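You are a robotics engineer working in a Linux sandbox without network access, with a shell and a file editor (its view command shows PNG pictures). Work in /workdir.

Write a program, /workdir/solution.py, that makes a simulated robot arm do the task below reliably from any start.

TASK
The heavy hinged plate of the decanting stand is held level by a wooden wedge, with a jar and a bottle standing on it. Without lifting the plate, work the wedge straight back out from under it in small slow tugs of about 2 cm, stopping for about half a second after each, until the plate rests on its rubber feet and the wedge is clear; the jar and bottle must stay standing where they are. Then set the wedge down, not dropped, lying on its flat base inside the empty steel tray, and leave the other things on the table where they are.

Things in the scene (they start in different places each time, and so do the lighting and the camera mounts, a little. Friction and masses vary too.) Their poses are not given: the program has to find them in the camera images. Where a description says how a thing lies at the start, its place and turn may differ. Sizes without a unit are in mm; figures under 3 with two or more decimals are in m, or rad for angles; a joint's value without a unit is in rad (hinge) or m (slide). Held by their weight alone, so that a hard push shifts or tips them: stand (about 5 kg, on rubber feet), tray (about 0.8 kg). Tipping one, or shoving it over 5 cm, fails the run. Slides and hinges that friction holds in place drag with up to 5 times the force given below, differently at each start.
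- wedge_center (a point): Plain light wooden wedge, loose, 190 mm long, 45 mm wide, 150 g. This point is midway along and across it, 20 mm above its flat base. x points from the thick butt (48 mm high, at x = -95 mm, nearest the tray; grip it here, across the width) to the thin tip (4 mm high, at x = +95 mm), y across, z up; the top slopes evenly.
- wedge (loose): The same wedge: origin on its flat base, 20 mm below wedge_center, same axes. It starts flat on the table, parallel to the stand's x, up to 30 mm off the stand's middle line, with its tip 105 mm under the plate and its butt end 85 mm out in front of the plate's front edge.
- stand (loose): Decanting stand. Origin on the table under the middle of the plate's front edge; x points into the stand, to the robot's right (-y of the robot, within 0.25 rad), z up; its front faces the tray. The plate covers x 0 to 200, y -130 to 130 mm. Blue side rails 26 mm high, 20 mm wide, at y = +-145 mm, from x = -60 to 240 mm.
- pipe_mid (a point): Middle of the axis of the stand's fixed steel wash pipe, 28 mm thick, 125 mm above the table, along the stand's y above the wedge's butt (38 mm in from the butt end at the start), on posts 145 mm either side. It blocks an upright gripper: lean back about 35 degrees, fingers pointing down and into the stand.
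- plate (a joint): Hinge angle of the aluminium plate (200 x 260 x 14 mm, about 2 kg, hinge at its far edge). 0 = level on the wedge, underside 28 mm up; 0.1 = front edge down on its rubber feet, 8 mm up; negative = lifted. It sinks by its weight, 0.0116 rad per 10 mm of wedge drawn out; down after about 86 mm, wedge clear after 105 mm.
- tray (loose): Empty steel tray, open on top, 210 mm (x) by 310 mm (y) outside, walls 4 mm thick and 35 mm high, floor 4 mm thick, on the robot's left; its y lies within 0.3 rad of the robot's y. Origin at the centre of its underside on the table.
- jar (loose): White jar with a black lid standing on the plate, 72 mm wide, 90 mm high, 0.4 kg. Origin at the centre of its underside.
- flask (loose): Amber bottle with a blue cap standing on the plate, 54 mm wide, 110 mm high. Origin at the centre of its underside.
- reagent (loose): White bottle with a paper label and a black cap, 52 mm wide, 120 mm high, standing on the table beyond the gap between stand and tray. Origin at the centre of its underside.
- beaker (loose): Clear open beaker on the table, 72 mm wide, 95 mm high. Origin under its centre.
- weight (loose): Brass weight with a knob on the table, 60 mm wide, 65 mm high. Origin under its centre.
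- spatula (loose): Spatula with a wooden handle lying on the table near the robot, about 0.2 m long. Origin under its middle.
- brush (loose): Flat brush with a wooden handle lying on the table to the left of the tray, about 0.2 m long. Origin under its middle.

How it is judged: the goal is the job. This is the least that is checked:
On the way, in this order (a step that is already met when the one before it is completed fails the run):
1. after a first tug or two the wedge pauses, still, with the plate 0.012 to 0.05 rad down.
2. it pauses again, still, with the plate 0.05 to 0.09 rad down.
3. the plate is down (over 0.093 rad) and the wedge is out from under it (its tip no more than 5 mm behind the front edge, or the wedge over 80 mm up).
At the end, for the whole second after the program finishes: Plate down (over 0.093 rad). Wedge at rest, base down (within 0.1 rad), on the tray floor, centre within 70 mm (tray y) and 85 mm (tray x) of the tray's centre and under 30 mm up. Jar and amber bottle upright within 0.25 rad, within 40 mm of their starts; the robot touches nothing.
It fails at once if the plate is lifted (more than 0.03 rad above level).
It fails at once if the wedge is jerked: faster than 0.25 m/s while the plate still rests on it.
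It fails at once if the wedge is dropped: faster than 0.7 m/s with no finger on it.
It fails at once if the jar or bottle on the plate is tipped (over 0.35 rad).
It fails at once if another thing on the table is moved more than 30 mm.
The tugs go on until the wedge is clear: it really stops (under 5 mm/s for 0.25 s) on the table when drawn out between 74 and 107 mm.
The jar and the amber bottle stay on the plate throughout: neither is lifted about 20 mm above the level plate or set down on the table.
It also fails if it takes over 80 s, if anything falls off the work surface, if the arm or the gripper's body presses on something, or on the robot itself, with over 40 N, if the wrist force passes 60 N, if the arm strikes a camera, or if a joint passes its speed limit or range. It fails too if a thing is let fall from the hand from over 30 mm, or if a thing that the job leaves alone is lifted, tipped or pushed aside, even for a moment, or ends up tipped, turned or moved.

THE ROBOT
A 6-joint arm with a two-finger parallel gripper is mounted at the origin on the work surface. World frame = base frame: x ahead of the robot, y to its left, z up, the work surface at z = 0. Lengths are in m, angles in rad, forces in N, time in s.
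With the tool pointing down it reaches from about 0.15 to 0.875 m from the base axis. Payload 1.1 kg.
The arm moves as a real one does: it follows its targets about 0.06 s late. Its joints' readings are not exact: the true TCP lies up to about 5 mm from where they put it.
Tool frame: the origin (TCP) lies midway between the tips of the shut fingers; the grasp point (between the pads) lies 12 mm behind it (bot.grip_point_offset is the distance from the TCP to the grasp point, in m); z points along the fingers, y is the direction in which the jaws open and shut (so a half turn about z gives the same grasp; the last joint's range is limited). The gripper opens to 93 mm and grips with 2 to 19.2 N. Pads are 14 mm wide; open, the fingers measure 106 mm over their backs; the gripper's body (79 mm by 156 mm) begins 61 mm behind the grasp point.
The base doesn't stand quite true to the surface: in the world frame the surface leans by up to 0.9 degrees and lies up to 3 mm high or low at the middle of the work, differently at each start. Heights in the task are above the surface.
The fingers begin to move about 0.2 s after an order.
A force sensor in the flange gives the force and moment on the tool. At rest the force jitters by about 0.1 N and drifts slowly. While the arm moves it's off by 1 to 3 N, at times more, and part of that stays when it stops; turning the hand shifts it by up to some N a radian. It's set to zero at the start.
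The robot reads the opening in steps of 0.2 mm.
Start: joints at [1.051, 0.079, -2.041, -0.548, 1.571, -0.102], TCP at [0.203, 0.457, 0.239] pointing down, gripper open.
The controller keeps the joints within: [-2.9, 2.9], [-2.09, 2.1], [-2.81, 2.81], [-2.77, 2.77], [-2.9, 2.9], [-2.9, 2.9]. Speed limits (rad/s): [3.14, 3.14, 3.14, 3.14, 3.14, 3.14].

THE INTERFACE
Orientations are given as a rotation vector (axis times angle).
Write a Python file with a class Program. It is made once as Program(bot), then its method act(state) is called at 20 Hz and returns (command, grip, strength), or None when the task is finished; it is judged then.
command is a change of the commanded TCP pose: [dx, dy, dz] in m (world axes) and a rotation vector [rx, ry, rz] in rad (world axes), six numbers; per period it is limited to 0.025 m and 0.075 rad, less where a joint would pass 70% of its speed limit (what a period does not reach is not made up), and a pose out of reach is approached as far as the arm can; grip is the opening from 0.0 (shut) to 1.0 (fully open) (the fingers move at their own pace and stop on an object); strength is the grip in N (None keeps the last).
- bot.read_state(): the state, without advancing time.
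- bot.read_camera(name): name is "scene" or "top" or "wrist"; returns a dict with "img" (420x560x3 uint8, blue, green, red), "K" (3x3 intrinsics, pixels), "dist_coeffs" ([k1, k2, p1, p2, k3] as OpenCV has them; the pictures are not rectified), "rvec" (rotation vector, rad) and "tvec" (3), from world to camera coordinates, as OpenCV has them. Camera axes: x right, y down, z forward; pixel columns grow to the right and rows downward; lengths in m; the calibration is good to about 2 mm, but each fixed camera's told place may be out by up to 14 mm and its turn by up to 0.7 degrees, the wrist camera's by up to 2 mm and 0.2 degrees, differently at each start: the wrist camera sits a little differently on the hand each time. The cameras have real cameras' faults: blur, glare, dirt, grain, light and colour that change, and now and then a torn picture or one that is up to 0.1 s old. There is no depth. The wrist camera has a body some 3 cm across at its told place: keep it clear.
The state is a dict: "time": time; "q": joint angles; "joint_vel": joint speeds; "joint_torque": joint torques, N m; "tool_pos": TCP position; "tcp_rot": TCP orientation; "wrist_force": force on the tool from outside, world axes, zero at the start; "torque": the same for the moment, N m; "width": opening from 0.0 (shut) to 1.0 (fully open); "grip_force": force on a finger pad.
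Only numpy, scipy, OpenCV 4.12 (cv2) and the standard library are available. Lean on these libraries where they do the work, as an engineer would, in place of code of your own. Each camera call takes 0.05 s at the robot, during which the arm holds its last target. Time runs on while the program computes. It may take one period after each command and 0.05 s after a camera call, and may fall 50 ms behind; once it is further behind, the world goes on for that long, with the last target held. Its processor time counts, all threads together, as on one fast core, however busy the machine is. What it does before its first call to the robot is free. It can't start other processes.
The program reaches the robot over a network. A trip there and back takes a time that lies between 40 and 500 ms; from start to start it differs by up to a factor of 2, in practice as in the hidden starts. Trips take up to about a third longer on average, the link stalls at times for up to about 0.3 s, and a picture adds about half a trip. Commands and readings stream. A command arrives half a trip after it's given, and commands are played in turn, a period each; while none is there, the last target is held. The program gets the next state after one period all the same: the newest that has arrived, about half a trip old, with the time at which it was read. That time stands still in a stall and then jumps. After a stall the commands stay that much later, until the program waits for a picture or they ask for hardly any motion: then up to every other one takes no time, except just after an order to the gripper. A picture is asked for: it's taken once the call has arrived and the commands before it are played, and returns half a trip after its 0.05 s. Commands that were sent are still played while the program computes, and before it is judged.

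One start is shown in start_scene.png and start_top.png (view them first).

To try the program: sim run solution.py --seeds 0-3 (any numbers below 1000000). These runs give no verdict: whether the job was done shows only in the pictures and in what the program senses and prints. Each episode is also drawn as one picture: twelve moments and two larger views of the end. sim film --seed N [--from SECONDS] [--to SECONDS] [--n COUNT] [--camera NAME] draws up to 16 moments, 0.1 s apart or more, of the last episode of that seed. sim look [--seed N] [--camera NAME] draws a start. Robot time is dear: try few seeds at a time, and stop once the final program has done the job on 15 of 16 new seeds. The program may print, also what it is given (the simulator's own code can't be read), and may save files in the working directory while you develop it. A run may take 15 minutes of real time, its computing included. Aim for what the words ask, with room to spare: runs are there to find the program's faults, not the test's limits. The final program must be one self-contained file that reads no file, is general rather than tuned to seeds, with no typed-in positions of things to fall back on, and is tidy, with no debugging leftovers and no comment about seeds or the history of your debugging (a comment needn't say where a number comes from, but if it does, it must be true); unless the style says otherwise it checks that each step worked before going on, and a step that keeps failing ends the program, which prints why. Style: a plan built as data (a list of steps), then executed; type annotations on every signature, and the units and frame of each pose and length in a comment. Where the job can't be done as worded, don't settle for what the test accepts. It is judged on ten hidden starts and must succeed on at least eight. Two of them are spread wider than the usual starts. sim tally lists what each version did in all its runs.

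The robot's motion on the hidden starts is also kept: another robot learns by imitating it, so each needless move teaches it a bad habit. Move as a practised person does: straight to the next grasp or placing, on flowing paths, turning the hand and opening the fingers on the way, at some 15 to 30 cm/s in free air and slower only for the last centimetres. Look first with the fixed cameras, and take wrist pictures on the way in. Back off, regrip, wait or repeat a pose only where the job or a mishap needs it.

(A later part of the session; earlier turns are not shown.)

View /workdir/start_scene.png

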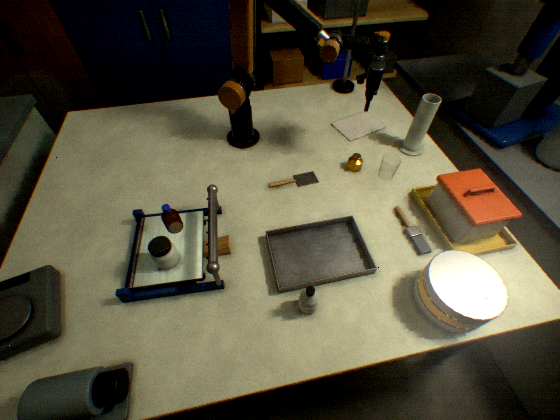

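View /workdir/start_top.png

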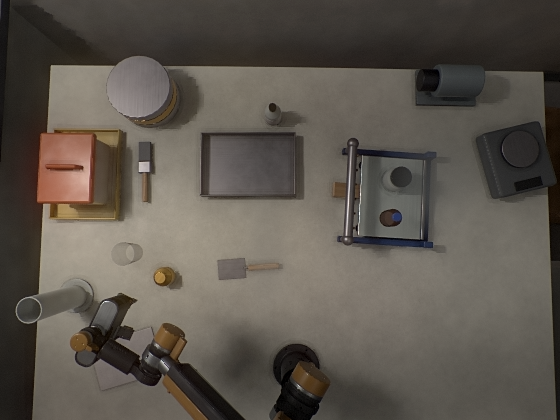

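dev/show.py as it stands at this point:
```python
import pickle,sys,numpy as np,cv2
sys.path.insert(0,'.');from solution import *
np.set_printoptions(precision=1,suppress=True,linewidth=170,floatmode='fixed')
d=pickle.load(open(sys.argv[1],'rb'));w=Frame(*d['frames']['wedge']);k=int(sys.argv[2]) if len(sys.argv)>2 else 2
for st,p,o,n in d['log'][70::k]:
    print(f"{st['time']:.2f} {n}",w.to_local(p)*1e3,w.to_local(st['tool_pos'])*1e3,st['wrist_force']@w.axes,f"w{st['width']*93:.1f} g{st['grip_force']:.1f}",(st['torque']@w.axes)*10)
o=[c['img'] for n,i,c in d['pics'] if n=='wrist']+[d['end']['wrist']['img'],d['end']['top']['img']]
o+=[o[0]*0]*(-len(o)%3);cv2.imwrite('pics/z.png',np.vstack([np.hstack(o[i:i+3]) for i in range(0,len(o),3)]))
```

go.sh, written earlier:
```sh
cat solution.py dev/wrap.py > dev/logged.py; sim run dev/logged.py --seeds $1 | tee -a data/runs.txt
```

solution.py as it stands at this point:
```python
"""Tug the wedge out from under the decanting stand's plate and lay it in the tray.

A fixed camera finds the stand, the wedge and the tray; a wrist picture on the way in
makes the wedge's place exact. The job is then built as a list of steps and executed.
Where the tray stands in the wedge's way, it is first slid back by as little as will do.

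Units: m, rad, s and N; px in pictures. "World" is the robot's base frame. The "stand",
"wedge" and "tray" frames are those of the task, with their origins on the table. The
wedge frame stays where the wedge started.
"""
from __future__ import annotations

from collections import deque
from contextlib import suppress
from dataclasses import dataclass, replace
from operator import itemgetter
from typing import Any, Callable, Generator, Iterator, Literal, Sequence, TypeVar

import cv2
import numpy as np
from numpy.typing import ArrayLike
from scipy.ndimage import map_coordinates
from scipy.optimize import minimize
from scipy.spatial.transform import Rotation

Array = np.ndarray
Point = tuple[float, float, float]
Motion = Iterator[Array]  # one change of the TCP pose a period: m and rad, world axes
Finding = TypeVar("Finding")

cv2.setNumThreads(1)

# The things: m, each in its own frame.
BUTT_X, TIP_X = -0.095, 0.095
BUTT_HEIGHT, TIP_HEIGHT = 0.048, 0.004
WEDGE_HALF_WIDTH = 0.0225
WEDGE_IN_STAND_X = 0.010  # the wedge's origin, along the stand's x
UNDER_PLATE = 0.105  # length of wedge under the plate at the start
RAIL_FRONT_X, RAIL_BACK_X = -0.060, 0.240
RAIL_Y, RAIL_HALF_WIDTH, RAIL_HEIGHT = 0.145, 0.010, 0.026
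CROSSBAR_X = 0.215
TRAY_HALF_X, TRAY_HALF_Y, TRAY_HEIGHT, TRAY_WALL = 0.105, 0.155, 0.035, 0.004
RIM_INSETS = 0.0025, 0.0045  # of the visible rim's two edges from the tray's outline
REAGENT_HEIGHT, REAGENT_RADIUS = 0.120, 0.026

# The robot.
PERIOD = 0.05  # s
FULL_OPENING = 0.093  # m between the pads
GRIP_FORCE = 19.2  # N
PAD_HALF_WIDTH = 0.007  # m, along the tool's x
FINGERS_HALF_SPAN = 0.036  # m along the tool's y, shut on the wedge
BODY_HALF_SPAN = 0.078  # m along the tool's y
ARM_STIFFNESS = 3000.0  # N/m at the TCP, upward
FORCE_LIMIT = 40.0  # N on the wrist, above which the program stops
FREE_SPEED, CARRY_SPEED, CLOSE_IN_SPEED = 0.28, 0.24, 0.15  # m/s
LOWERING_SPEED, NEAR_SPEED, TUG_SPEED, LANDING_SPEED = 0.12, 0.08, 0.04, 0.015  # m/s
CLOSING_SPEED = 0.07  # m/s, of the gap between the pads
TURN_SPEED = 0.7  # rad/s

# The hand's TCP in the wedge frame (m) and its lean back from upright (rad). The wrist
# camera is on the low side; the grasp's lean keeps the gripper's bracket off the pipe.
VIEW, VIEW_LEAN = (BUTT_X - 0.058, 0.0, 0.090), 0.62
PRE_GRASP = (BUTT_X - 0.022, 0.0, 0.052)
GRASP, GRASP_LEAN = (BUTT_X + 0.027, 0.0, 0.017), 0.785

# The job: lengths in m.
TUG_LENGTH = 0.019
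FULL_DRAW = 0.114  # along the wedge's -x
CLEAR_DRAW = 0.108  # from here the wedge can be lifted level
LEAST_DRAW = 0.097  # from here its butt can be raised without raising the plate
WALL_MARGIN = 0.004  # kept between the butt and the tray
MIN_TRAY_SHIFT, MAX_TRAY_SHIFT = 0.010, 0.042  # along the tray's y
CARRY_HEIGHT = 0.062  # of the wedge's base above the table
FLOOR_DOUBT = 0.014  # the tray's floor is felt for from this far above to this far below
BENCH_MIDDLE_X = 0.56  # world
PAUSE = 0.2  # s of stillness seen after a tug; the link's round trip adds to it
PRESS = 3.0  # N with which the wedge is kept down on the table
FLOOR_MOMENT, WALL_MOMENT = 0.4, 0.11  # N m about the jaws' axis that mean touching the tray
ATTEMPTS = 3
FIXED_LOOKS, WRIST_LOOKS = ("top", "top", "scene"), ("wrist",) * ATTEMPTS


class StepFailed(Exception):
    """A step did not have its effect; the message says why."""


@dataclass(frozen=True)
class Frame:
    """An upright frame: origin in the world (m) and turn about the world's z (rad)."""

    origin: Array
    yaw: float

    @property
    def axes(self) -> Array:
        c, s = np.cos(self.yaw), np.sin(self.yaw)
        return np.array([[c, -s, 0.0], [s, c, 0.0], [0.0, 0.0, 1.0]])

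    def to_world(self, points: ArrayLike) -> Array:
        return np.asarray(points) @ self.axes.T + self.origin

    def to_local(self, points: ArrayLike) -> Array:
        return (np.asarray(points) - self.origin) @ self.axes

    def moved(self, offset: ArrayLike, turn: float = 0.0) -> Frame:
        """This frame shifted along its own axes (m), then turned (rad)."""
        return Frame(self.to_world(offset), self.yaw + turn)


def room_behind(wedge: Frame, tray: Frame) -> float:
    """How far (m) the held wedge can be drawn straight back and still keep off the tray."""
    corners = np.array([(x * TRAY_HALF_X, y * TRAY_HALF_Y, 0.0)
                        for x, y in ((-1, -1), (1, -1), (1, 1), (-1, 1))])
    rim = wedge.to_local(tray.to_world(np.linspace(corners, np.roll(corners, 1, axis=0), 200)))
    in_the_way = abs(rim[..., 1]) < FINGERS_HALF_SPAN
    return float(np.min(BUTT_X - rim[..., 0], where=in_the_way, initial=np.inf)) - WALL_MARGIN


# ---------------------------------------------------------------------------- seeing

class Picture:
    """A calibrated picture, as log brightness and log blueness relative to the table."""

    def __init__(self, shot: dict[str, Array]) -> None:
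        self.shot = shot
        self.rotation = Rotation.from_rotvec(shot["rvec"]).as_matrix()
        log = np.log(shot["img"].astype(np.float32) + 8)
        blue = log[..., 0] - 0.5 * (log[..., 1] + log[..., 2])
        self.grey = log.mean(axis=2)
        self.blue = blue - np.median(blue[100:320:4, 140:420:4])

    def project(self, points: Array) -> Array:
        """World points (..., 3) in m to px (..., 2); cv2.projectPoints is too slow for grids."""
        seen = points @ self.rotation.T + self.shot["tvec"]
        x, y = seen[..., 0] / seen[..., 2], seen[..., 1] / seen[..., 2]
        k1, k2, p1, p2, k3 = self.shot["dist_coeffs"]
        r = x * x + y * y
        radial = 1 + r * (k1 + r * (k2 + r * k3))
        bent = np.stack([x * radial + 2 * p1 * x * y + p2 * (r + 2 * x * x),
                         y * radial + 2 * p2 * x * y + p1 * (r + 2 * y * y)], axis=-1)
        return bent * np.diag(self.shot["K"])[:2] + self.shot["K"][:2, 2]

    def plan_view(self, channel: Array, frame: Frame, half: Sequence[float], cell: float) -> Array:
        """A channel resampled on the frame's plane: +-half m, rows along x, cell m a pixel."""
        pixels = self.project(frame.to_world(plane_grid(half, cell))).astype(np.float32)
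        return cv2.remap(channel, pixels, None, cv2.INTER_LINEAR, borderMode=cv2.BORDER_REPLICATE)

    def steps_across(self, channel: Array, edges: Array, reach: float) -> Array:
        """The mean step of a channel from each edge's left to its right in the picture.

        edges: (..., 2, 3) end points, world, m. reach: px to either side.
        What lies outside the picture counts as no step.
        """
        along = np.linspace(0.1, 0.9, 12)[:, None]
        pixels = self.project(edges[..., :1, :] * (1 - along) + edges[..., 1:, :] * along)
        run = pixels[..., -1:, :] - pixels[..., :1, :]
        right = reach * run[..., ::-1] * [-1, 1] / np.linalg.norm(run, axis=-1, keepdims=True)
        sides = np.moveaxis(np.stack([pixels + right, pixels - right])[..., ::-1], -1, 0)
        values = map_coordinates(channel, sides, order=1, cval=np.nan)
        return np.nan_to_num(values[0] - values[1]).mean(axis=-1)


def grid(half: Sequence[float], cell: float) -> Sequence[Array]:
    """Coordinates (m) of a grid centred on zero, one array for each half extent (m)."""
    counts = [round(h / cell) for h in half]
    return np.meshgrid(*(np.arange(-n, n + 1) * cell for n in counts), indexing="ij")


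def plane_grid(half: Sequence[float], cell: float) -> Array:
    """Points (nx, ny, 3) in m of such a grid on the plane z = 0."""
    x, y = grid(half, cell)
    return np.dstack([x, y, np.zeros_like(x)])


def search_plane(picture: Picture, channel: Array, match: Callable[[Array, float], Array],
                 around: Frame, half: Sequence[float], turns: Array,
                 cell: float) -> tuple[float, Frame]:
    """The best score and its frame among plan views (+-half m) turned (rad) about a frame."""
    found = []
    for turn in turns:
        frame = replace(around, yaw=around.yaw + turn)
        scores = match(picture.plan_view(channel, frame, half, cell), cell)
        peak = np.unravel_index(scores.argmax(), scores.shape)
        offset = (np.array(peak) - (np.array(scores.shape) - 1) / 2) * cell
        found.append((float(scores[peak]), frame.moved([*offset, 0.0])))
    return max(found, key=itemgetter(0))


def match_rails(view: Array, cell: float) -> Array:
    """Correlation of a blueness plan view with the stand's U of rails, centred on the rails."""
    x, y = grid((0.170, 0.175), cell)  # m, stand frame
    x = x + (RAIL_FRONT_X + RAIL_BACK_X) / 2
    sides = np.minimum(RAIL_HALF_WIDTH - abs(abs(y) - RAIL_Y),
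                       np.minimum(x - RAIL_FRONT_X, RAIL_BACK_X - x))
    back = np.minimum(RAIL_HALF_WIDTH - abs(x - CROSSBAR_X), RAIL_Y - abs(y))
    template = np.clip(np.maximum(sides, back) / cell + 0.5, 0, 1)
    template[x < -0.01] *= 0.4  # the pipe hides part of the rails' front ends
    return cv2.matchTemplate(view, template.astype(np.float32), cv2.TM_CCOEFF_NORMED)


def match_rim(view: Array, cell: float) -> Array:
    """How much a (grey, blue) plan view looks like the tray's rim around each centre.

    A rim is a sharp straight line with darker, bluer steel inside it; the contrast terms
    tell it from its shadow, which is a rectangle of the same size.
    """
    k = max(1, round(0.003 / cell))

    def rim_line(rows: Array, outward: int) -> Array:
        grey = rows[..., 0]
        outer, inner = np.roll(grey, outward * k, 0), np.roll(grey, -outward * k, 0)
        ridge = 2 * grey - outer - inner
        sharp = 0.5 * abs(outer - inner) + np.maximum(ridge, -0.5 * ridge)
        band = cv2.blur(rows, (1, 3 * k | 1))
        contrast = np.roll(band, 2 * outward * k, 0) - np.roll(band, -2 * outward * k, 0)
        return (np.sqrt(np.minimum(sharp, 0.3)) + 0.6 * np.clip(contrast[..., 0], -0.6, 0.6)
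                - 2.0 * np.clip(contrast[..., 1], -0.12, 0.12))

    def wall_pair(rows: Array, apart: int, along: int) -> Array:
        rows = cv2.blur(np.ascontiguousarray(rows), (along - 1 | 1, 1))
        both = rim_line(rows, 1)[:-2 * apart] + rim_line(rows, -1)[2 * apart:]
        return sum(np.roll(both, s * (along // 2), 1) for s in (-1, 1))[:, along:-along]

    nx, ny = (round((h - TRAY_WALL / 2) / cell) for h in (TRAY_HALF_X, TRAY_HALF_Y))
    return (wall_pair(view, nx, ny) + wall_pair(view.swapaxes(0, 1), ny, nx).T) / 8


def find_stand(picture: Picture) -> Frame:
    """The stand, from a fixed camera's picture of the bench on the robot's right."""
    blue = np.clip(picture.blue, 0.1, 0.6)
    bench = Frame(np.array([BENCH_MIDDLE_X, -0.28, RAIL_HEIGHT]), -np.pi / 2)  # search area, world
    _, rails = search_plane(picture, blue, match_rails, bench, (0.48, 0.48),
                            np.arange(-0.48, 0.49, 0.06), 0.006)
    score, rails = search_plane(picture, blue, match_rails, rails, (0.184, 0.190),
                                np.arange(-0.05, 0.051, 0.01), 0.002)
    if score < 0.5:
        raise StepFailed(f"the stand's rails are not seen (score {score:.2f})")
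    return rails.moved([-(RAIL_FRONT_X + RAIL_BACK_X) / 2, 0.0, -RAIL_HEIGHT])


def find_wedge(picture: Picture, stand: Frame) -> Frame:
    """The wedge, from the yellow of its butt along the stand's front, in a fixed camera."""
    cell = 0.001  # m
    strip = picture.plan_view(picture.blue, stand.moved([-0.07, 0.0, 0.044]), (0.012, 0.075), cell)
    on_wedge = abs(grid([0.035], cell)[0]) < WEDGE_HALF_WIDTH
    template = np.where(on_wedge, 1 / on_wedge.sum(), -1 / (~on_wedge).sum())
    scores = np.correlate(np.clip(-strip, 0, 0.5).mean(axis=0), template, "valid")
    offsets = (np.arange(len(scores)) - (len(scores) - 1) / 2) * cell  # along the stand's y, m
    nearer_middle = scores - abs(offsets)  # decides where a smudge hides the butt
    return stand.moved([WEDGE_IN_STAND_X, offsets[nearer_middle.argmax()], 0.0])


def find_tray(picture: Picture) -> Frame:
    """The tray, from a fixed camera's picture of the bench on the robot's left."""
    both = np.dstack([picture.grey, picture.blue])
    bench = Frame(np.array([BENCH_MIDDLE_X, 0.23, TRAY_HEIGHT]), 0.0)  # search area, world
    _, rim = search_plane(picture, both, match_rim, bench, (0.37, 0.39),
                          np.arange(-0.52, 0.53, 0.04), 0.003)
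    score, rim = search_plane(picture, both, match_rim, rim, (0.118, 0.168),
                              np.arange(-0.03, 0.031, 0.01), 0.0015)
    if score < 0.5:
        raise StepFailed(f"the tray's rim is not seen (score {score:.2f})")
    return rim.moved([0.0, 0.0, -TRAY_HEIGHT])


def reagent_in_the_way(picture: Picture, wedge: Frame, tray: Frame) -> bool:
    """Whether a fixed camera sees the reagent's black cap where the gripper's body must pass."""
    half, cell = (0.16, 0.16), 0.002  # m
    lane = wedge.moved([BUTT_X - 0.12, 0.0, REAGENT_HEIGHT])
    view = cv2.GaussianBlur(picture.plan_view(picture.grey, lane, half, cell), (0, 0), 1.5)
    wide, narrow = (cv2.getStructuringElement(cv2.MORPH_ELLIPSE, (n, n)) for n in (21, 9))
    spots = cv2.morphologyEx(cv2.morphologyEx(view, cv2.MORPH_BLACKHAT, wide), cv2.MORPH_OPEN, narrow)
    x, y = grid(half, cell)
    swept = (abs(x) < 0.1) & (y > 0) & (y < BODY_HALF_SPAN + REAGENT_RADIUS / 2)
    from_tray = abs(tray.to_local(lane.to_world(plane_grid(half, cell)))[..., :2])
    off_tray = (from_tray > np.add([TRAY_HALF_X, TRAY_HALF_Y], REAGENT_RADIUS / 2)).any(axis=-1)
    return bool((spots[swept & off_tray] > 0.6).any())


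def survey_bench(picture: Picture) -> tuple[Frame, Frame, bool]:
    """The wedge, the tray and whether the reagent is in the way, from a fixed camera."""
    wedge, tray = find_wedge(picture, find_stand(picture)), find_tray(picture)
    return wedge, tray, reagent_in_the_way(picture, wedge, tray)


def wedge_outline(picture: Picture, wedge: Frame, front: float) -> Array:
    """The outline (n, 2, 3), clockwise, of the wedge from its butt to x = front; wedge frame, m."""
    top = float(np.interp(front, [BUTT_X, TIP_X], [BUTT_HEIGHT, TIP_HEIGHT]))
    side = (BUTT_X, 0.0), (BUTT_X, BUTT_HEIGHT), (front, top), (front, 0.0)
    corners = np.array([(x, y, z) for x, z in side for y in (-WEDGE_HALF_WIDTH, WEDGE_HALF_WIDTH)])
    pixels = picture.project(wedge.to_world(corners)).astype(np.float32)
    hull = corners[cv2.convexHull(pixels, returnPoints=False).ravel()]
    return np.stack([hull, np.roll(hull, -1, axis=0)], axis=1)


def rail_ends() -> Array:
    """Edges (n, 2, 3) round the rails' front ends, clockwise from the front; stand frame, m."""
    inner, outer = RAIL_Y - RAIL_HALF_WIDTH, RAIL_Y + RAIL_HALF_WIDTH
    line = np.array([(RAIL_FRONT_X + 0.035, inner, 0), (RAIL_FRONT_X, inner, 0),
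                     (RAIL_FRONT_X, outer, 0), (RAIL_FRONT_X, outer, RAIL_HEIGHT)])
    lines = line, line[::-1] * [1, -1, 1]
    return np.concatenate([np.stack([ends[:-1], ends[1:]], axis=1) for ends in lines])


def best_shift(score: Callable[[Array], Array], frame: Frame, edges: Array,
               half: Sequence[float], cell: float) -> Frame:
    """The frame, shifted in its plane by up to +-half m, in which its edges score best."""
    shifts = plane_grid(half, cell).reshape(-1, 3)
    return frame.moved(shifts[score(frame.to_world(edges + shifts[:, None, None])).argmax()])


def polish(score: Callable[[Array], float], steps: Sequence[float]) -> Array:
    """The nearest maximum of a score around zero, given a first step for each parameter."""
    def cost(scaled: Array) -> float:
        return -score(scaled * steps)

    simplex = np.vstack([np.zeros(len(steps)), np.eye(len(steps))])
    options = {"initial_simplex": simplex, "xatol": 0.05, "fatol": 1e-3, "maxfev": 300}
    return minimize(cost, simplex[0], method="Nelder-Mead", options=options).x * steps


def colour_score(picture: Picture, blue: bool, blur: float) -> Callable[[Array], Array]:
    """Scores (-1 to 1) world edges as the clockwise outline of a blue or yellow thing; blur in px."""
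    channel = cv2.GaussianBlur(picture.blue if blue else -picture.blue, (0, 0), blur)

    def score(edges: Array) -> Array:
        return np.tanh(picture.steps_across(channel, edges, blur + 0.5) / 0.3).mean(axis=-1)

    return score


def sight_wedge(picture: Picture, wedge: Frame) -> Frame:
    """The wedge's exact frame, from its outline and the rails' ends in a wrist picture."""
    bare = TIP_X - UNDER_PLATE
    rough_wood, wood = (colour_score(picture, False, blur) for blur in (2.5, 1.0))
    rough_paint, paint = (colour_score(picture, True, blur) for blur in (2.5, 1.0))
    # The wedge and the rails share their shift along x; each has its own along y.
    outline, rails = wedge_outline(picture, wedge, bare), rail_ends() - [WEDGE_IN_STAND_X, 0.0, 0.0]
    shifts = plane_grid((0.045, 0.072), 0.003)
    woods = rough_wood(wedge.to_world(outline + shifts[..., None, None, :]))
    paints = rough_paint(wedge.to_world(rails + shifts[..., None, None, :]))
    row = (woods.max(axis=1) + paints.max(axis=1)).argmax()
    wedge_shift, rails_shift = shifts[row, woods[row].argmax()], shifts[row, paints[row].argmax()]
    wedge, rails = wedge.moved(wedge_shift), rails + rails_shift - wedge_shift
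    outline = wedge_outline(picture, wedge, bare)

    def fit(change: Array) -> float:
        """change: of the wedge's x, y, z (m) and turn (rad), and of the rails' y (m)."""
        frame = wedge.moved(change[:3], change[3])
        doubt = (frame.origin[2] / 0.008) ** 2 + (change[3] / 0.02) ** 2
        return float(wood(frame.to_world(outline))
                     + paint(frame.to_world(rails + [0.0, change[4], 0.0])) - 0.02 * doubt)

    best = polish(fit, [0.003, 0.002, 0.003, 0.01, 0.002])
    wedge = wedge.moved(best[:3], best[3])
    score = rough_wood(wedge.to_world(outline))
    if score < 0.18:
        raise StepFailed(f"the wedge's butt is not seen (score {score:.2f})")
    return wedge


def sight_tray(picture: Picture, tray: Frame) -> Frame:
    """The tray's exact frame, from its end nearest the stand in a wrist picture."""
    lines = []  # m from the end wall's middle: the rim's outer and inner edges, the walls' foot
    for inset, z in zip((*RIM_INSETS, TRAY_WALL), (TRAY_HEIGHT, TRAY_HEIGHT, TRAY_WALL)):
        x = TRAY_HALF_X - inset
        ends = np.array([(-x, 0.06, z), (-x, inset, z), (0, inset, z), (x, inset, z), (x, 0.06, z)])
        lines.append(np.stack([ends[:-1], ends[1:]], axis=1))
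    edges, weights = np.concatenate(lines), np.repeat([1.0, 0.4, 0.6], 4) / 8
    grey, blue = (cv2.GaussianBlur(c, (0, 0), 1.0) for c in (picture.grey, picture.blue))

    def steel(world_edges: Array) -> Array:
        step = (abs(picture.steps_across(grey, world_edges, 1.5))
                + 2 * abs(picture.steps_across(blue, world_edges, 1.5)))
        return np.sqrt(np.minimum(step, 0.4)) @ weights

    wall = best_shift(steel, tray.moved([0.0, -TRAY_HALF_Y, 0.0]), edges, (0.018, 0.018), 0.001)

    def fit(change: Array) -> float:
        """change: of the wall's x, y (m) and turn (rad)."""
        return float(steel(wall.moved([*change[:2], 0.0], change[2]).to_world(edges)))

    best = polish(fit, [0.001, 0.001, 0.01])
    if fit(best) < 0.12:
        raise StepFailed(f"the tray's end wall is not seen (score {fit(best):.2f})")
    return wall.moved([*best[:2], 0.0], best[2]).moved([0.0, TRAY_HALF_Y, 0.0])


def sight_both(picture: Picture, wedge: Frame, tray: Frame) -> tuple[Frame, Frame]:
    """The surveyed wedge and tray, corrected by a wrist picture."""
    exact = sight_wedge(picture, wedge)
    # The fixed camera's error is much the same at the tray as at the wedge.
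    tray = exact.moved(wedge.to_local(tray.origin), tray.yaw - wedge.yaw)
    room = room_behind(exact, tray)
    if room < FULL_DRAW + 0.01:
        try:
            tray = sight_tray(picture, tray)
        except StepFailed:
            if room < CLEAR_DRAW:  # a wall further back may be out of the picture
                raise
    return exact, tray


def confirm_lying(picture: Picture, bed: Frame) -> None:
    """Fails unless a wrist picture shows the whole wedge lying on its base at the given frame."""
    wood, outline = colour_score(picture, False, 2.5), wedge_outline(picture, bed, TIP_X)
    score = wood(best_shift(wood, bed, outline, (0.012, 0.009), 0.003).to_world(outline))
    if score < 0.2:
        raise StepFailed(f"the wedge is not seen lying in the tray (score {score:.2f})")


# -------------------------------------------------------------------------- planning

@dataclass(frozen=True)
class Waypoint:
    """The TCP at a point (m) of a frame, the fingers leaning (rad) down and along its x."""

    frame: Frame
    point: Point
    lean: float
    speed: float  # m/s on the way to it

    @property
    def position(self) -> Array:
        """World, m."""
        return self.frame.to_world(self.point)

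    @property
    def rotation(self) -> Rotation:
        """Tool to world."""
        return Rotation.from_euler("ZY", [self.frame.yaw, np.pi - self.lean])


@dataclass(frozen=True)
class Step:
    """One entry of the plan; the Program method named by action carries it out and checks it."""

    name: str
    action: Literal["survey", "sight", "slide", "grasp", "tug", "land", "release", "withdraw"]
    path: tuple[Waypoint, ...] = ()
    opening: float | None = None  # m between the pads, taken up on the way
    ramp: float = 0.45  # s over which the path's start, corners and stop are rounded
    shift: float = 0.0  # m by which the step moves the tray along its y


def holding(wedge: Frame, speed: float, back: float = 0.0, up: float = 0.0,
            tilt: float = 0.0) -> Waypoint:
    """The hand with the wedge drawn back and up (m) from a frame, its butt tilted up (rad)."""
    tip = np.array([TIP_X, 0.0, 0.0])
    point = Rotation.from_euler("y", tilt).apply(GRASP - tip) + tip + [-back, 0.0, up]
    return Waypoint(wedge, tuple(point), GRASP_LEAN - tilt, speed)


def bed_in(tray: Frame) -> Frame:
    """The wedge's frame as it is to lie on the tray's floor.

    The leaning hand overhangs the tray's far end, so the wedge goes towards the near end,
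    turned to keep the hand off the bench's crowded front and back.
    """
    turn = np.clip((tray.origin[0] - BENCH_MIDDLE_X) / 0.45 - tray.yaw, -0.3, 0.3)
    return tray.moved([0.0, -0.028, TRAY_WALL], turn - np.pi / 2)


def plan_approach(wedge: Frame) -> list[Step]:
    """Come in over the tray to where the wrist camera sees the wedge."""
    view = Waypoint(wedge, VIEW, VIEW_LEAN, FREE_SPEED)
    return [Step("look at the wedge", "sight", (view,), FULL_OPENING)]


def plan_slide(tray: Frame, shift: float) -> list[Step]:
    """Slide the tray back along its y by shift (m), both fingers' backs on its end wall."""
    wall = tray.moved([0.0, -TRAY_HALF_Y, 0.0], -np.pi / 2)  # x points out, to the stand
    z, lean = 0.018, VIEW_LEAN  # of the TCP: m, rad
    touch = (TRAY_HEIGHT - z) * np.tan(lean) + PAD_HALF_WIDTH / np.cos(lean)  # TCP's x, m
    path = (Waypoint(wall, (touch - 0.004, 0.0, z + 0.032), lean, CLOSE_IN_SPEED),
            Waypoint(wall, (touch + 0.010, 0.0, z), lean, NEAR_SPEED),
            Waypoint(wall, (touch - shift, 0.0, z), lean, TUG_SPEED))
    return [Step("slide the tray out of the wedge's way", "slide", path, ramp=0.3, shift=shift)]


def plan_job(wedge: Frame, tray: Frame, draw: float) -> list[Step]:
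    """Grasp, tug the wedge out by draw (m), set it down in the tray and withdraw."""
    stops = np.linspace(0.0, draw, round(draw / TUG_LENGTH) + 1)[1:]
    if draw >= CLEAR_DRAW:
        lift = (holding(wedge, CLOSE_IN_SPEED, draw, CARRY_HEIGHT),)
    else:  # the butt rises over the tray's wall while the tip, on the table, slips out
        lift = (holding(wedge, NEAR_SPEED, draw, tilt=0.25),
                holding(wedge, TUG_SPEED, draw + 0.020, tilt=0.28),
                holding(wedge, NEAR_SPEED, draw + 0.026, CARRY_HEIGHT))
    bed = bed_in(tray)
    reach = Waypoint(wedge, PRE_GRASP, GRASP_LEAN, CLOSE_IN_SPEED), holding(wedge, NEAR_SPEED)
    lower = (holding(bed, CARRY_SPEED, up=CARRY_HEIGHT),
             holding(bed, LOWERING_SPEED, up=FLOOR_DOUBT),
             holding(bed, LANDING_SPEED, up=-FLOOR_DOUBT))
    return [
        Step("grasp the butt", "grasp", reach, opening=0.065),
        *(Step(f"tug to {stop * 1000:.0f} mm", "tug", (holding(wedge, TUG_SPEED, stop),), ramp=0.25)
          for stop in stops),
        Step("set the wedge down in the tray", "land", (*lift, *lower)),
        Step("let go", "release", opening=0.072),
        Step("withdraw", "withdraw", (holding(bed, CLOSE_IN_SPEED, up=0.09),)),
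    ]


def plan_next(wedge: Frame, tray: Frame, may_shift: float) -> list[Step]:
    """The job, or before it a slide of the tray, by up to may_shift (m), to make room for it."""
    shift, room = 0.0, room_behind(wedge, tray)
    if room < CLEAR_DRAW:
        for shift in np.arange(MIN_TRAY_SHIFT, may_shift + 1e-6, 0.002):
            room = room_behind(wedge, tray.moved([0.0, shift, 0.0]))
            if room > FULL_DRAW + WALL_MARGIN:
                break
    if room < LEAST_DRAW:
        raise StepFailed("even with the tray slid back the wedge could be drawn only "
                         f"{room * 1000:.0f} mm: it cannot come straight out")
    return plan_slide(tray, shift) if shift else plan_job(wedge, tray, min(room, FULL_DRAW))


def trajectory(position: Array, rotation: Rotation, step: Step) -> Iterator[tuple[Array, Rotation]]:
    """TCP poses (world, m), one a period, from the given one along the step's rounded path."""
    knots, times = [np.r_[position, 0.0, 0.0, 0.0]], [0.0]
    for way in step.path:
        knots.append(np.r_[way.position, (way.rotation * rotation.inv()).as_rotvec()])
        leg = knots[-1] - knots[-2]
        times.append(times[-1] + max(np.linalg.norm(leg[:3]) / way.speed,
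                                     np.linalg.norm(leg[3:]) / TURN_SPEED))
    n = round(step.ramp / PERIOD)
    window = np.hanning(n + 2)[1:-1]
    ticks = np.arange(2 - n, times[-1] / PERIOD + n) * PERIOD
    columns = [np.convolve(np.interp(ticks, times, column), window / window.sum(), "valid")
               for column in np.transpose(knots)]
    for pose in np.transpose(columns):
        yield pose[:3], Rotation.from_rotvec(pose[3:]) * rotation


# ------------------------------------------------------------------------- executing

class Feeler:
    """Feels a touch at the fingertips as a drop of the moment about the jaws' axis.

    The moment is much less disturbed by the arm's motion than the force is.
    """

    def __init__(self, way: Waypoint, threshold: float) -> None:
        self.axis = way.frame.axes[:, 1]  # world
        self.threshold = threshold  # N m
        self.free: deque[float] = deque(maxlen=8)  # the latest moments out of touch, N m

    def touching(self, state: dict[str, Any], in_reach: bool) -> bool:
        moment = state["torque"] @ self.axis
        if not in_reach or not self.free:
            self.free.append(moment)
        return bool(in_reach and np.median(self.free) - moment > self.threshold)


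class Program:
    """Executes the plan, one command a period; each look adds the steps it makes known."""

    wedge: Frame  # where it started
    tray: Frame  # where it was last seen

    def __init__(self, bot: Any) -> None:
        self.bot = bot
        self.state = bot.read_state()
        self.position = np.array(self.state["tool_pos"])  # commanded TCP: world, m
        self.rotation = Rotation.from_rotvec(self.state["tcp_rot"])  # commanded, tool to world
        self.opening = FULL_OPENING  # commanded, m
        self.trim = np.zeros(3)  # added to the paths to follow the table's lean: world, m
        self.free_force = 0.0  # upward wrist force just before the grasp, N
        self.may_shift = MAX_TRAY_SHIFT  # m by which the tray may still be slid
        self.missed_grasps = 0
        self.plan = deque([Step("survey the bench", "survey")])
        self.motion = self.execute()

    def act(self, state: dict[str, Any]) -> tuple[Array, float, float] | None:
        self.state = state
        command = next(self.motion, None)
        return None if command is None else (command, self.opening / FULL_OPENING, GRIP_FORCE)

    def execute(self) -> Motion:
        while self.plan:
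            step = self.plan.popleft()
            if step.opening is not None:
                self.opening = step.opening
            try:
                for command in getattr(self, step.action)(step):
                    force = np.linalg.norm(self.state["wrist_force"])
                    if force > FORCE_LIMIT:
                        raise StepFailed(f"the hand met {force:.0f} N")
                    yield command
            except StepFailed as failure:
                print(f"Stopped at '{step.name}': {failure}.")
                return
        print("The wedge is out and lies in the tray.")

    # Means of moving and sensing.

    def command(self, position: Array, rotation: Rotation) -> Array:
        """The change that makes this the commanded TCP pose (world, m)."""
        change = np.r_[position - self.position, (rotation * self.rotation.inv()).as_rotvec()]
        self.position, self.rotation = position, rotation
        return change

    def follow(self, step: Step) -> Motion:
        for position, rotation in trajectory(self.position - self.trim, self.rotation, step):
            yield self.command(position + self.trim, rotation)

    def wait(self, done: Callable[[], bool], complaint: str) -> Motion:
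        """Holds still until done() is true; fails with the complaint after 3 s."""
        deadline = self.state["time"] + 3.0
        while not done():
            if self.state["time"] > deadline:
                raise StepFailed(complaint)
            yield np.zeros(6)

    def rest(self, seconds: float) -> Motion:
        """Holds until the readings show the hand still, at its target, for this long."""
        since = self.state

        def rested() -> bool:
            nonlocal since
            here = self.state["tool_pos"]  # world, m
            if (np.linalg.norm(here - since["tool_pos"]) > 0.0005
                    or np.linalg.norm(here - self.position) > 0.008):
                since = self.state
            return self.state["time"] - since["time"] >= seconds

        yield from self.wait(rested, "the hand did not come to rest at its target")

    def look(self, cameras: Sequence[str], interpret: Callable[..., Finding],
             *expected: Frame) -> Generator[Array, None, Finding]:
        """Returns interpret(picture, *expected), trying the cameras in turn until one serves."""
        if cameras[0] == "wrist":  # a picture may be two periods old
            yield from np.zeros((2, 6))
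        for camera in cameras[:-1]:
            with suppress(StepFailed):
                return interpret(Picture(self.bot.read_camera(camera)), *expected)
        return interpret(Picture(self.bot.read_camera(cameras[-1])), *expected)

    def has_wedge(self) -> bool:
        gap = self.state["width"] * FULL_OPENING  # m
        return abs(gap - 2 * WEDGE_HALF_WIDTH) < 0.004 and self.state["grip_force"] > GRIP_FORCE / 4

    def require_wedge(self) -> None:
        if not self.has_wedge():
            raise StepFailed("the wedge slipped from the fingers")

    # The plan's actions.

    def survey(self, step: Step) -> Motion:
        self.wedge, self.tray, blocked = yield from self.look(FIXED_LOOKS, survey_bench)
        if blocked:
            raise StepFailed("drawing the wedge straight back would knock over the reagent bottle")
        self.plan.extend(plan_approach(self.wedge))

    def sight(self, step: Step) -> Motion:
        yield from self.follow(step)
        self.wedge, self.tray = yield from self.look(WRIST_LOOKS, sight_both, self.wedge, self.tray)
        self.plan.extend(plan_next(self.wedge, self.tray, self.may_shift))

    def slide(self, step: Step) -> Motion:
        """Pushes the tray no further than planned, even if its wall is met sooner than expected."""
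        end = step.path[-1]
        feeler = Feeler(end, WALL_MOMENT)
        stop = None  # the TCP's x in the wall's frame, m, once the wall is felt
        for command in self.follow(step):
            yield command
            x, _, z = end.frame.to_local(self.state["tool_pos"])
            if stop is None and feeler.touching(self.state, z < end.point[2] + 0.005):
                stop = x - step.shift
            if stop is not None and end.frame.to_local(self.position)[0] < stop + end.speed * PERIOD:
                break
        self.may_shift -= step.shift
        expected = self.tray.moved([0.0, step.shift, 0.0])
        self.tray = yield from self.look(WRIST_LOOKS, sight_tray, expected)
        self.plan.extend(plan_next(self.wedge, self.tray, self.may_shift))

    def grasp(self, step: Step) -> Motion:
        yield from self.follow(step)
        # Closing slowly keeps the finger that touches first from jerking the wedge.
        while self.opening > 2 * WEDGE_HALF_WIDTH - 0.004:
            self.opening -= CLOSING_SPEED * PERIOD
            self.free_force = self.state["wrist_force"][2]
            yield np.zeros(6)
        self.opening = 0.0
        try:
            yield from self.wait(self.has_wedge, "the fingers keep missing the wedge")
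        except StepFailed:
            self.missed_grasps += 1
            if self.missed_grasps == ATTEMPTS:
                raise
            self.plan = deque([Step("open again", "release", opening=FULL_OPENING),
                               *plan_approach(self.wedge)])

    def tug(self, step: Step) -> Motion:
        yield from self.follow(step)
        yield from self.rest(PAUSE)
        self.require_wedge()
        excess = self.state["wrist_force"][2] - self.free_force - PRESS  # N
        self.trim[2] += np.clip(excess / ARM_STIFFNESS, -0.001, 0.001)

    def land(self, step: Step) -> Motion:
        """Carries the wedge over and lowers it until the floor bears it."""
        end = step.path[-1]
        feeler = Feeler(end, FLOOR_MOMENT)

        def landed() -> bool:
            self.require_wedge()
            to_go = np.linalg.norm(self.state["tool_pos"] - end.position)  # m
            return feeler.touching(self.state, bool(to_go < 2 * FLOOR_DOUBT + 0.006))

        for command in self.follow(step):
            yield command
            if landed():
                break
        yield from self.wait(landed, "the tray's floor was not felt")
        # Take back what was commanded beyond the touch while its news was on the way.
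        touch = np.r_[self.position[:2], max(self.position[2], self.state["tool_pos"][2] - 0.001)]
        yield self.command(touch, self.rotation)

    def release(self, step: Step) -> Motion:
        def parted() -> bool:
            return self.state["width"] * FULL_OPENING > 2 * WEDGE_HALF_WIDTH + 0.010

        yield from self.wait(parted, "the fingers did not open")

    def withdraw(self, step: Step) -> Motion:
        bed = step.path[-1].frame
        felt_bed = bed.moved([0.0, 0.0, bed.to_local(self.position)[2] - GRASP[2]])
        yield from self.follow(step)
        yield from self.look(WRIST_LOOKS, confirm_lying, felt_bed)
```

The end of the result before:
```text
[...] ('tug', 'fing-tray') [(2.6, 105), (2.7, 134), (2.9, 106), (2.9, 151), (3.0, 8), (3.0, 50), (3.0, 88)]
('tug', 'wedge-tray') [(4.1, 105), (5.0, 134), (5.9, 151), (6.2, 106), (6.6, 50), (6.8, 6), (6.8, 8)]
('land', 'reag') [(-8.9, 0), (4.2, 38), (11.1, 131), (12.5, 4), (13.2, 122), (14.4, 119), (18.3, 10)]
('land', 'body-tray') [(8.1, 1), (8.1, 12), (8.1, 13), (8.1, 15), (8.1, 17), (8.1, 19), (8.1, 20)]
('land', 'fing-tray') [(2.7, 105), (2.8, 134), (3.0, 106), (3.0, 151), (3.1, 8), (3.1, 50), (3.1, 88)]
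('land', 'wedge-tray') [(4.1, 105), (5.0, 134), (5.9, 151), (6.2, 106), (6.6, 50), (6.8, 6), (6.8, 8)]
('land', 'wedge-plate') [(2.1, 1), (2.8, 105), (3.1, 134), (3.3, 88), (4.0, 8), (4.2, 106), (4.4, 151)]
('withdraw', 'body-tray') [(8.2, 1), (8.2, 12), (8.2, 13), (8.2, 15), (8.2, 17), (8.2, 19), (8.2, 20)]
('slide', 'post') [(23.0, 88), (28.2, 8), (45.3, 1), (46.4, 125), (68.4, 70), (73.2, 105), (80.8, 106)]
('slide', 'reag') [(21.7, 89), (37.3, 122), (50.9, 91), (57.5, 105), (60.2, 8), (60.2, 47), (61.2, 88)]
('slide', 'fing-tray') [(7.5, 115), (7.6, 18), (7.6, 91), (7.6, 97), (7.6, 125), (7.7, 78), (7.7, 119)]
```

```bash
cd /workdir; sed -i 's/here - self.position) > 0.008/here - self.position) > 0.005/' solution.py; sh dev/go.sh 1000-1003; python3 dev/summ.py 4
cat solution.py > dev/miss.py; cat >> dev/miss.py <<'E'
_sb=sight_both;_n=[0]
def sight_both(p,w,t):
    w,t=_sb(p,w,t);_n[0]+=1;print('sighting',_n[0])
    if _n[0]==1: w=w.moved([-.04,0,0])
    return w,t
E
sim run dev/miss.py --seeds 3
```

View /workdir/pics/z.png

```text
seed 1000: ran (20.67 s, 0.26 s of it while the program computed)
  peaks (forces smoothed over 0.04 s; joint_speed as a share of its limit): {'wrist_N': 10.66, 'joint_speed': 0.23}
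  printed:
    The wedge is out and lies in the tray.
    /workdir/data/run_22631904.pkl
seed 1001: ran (22.32 s, 0.29 s of it while the program computed)
  peaks (forces smoothed over 0.04 s; joint_speed as a share of its limit): {'wrist_N': 22.72, 'joint_speed': 0.39}
  printed:
    The wedge is out and lies in the tray.
    /workdir/data/run_22631937.pkl
seed 1002: ran (22.16 s, 0.33 s of it while the program computed)
  peaks (forces smoothed over 0.04 s; joint_speed as a share of its limit): {'wrist_N': 12.41, 'joint_speed': 0.21}
  printed:
    The wedge is out and lies in the tray.
    /workdir/data/run_22632077.pkl
seed 1003: ran (21.48 s, 0.24 s of it while the program computed)
  peaks (forces smoothed over 0.04 s; joint_speed as a share of its limit): {'wrist_N': 15.78, 'joint_speed': 0.31}
  printed:
    The wedge is out and lies in the tray.
    /workdir/data/run_22631915.pkl
seed 1000 drawn, picture: /workdir/pics/film_14_1000.png
seed 1001 drawn, picture: /workdir/pics/film_14_1001.png
seed 1002 drawn, picture: /workdir/pics/film_14_1002.png
seed 1003 drawn, picture: /workdir/pics/film_14_1003.png
4 run
1000 T18.2 pics 3 toperr [ 0.1  -7.89 -2.62] 0.004 score 0.39 final 0.55 off [-3.  2.] land -5.4 Ftug [3.89 1.89 5.47]
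     [(1, 0.35), (20, 0.55), (39, 0.5), (58, 0.55), (77, 0.65), (96, 0.6), (115, 0.55)] 
1001 T19.7 pics 3 toperr [-15.85   5.01  -4.89] 0.027 score 0.43 final 0.57 off [-2.  1.] land 3.8 Ftug [4.07 3.18 6.18]
     [(0, 0.55), (20, 0.6), (38, 0.55), (57, 0.5), (76, 0.5), (96, 0.55), (115, 0.55)] 
1002 T19.4 pics 3 toperr [-27.17 -11.42   1.68] 0.000 score 0.43 final 0.61 off [-4.  1.] land -3.7 Ftug [5.05 3.66 6.71]
     [(0, 0.35), (20, 0.5), (38, 0.6), (57, 0.5), (77, 0.5), (96, 0.55), (115, 0.75)] 
1003 T18.9 pics 3 toperr [-0.21 -7.41 -1.85] 0.019 score 0.35 final 0.53 off [-3.  1.] land 2.9 Ftug [5.1  3.17 5.79]
     [(0, 0.35), (20, 0.55), (38, 0.5), (57, 0.5), (77, 0.55), (96, 0.6), (114, 0.5)] 
seed 3: ran (26.77 s, 0.25 s of it while the program computed)
  peaks (forces smoothed over 0.04 s; joint_speed as a share of its limit): {'wrist_N': 12.31, 'joint_speed': 0.3}
  printed:
    sighting 1
    sighting 2
    The wedge is out and lies in the tray.
seed 3 drawn, picture: /workdir/pics/film_15_3.png
1 run
```

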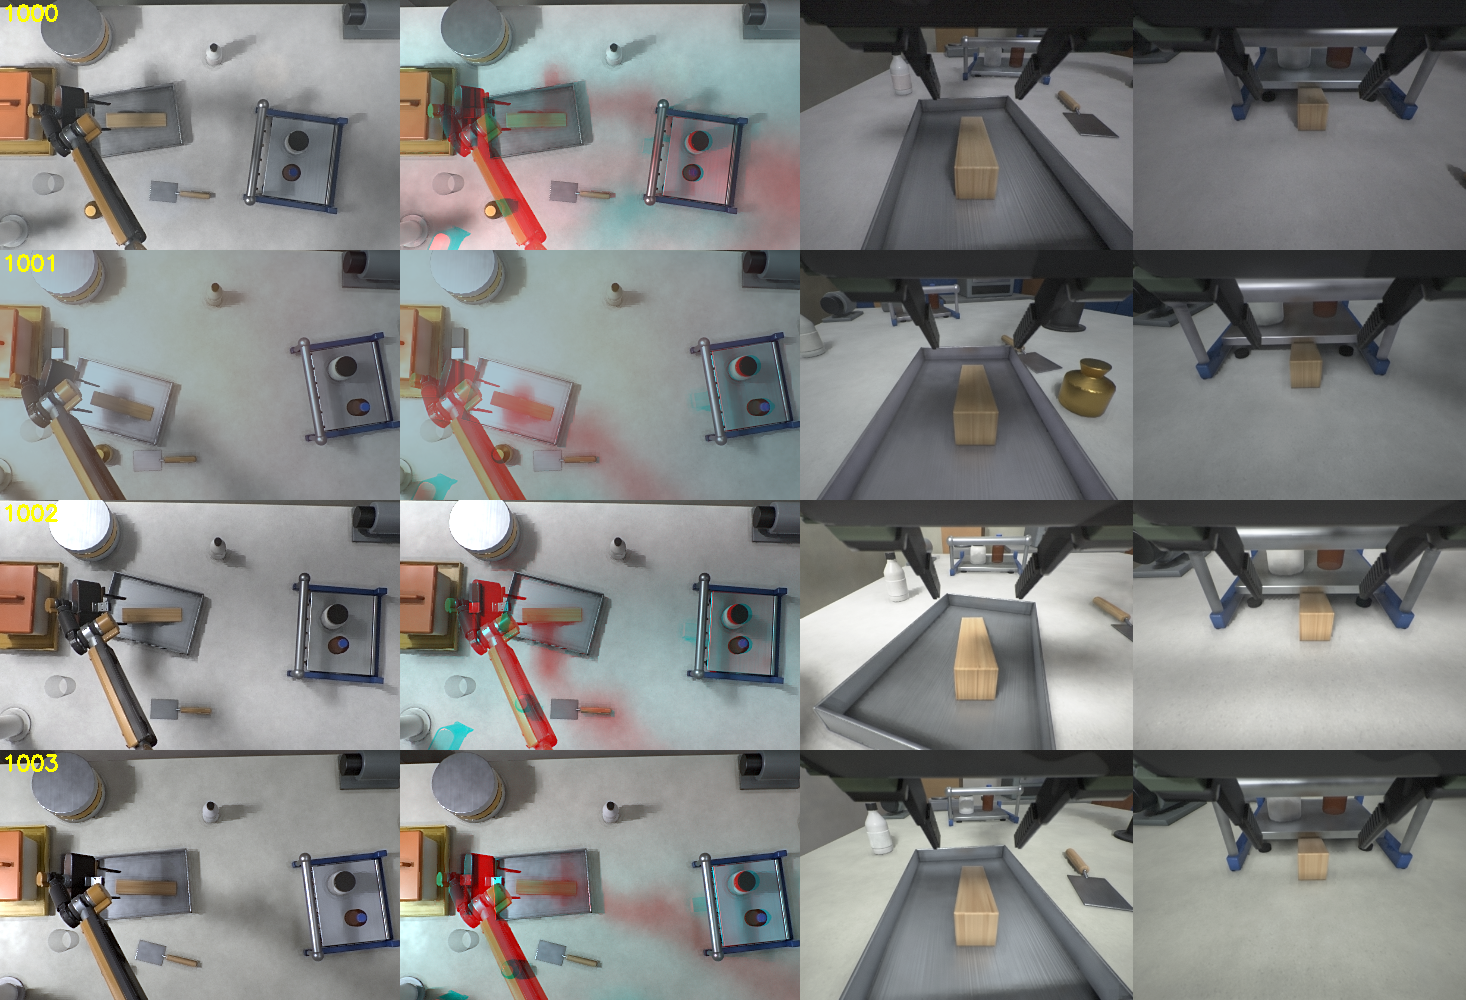

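```bash
cd /workdir; python3 dev/show.py data/run_22631937.pkl 1 | awk '$2<=2' | tail -62 | head -42; sim film --seed 1000 --from 6 --to 18 --n 12 --camera wrist; sim tally | tail -4
```

```text
16.62 2 [-692.3  105.1   34.5] [-690.9  104.8   72.7] [-0.2 -1.4 -3.3] w44.9 g18.9 [ 2.2  5.5 -0.3]
16.62 2 [-692.3  105.1   33.4] [-690.9  104.8   72.7] [-0.2 -1.4 -3.3] w44.9 g18.9 [ 2.2  5.5 -0.3]
16.62 2 [-692.3  105.1   32.6] [-690.9  104.8   72.7] [-0.2 -1.4 -3.3] w44.9 g18.9 [ 2.2  5.5 -0.3]
16.62 2 [-692.3  105.1   31.8] [-690.9  104.8   72.7] [-0.2 -1.4 -3.3] w44.9 g18.9 [ 2.2  5.5 -0.3]
16.86 2 [-692.3  105.1   31.1] [-692.1  104.9   46.8] [ 0.9 -0.7 -4.6] w44.9 g18.9 [ 2.6  6.0 -0.2]
16.93 2 [-692.3  105.1   30.3] [-692.1  104.8   46.2] [ 0.9 -0.9 -3.3] w44.9 g18.9 [2.4 5.1 0.1]
16.97 2 [-692.3  105.1   29.6] [-692.1  104.9   46.1] [ 0.5 -0.8 -3.5] w44.9 g18.9 [ 2.3  5.5 -0.1]
17.02 2 [-692.3  105.1   28.8] [-692.5  105.5   45.8] [ 0.7 -1.0 -1.2] w44.9 g18.9 [ 2.1  4.5 -0.2]
17.09 2 [-692.3  105.1   28.1] [-692.9  106.3   41.6] [ 0.0 -0.3 -2.3] w44.9 g18.9 [ 2.5  5.4 -0.0]
17.13 2 [-692.3  105.1   27.3] [-692.8  106.1   38.8] [ 0.4 -0.5 -2.5] w44.9 g18.9 [ 2.4  5.4 -0.1]
17.18 2 [-692.3  105.1   26.6] [-692.6  105.8   36.1] [ 0.1 -1.2 -3.8] w44.9 g18.9 [ 2.5  5.6 -0.2]
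17.24 2 [-692.3  105.1   25.8] [-692.5  105.6   34.2] [ 0.5 -0.8 -2.9] w44.9 g18.9 [ 2.4  5.6 -0.0]
17.27 2 [-692.3  105.1   25.1] [-692.5  105.6   33.6] [ 1.3 -0.3 -3.8] w44.9 g18.9 [2.4 5.2 0.0]
17.27 2 [-692.3  105.1   24.3] [-692.5  105.6   33.6] [ 1.3 -0.3 -3.8] w44.9 g18.9 [2.4 5.2 0.0]
17.32 2 [-692.3  105.1   23.6] [-692.7  105.7   33.0] [ 0.6 -0.7 -3.1] w44.9 g18.9 [2.2 5.2 0.0]
17.42 2 [-692.3  105.1   22.8] [-692.9  105.8   32.0] [ 0.7 -0.9 -3.1] w44.9 g18.9 [ 2.3  5.3 -0.1]
17.49 2 [-692.3  105.1   22.1] [-692.9  105.7   30.8] [ 0.8 -1.0 -3.0] w44.9 g18.9 [ 2.4  5.3 -0.1]
17.53 2 [-692.3  105.1   21.3] [-692.9  105.6   30.1] [ 0.8 -0.6 -3.6] w44.9 g18.9 [ 2.4  5.3 -0.0]
17.59 2 [-692.3  105.1   20.6] [-692.9  105.6   29.1] [ 0.9 -1.1 -3.3] w44.9 g18.9 [ 2.3  5.3 -0.1]
17.64 2 [-692.3  105.1   19.8] [-692.9  105.6   28.3] [ 0.6 -0.4 -3.1] w44.9 g18.9 [2.5 5.4 0.2]
17.67 2 [-692.3  105.1   19.1] [-692.8  105.6   27.9] [ 0.3 -0.5 -2.7] w44.9 g18.9 [ 2.6  5.3 -0.2]
17.72 2 [-692.3  105.1   18.3] [-692.8  105.6   27.2] [ 0.2 -0.4 -2.8] w44.9 g18.9 [ 1.8  4.3 -0.0]
17.79 2 [-692.3  105.1   17.6] [-692.8  105.7   26.2] [ 0.6 -0.3 -1.8] w44.9 g19.0 [1.1 2.9 0.1]
17.82 2 [-692.3  105.1   16.8] [-692.8  105.7   25.8] [ 0.5 -0.6 -1.7] w44.9 g19.0 [0.8 2.1 0.1]
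17.88 2 [-692.3  105.1   24.1] [-692.8  105.8   25.1] [ 0.0 -0.5 -2.0] w44.9 g19.0 [0.3 1.8 0.0]
17.93 1 [-692.3  105.1   24.1] [-692.8  106.0   25.0] [ 0.7 -2.2  6.0] w44.9 g19.0 [-7.4 -6.8 -2.0]
17.98 1 [-692.3  105.1   24.1] [-692.8  106.2   25.0] [ 1.0 -2.2  8.2] w44.9 g19.0 [-8.6 -8.8 -2.0]
18.02 1 [-692.3  105.1   24.1] [-692.9  106.5   25.0] [ 0.8 -2.5 11.0] w45.1 g19.0 [-11.3 -12.4  -2.4]
18.06 1 [-692.3  105.1   24.1] [-692.9  106.8   25.0] [ 1.7 -2.6 12.5] w45.1 g19.0 [-12.5 -13.8  -2.5]
18.11 1 [-692.3  105.1   24.1] [-693.0  107.2   25.0] [ 1.3 -2.8 14.9] w45.1 g19.0 [-14.2 -16.1  -2.4]
18.18 1 [-692.3  105.1   24.1] [-693.2  107.9   24.9] [ 1.8 -3.7 18.0] w45.1 g19.1 [-17.0 -19.9  -2.7]
18.23 1 [-692.3  105.1   24.1] [-693.4  108.4   24.9] [ 2.0 -3.7 20.6] w45.1 g19.1 [-19.0 -22.8  -2.9]
18.27 1 [-692.3  105.1   24.1] [-693.6  108.9   24.8] [ 1.4 -3.3 20.2] w45.1 g19.1 [-17.9 -21.8  -2.9]
18.32 1 [-692.3  105.1   24.1] [-693.8  109.2   24.6] [ 1.6 -3.1 22.8] w45.1 g19.1 [-19.6 -24.6  -2.6]
18.38 1 [-692.3  105.1   24.1] [-693.8  108.0   25.0] [ 0.1 -0.3 -2.6] w44.9 g19.0 [1.2 3.4 0.3]
18.43 1 [-692.3  105.1   24.1] [-693.3  106.5   25.1] [ 0.8 -0.5 -3.1] w44.9 g19.0 [1.7 4.1 0.0]
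18.48 1 [-692.3  105.1   24.1] [-692.9  105.8   24.8] [ 0.9 -0.4 -1.9] w44.9 g19.0 [1.2 2.9 0.3]
18.52 1 [-692.3  105.1   24.1] [-692.9  105.8   24.8] [ 0.5  0.0 -1.6] w44.9 g19.0 [1.0 2.8 0.1]
18.57 1 [-692.3  105.1   24.1] [-692.9  105.7   24.7] [ 0.8 -0.2 -2.5] w47.2 g0.0 [1.5 3.0 0.1]
18.63 0 [-692.3  105.1   24.3] [-692.8  105.7   24.8] [ 0.5 -0.3 -1.9] w58.9 g0.0 [1.5 3.1 0.1]
18.66 0 [-692.3  105.1   24.9] [-692.8  105.6   24.7] [ 0.2 -0.1 -2.0] w64.4 g0.0 [ 1.3  3.2 -0.0]
18.71 0 [-692.3  105.1   26.6] [-692.8  105.6   24.7] [ 0.7 -0.7 -2.0] w69.4 g0.0 [1.6 3.1 0.1]
picture: /workdir/pics/part_0_1000.png
version 7, dev/logged.py: 2 runs, on seeds 8,105; peak wrist force 11 N, highest fall 0 mm, largest shift of a thing to be left alone 16 mm
version 8, dev/logged.py: 4 runs, on seeds 1000-1003; peak wrist force 23 N, highest fall 0 mm, largest shift of a thing to be left alone 16 mm
version 9, dev/miss.py: 1 runs, on seeds 3; peak wrist force 12 N, highest fall 0 mm, largest shift of a thing to be left alone 14 mm
The program as it stands hasn't run.
```

View /workdir/pics/part_0_1000.png

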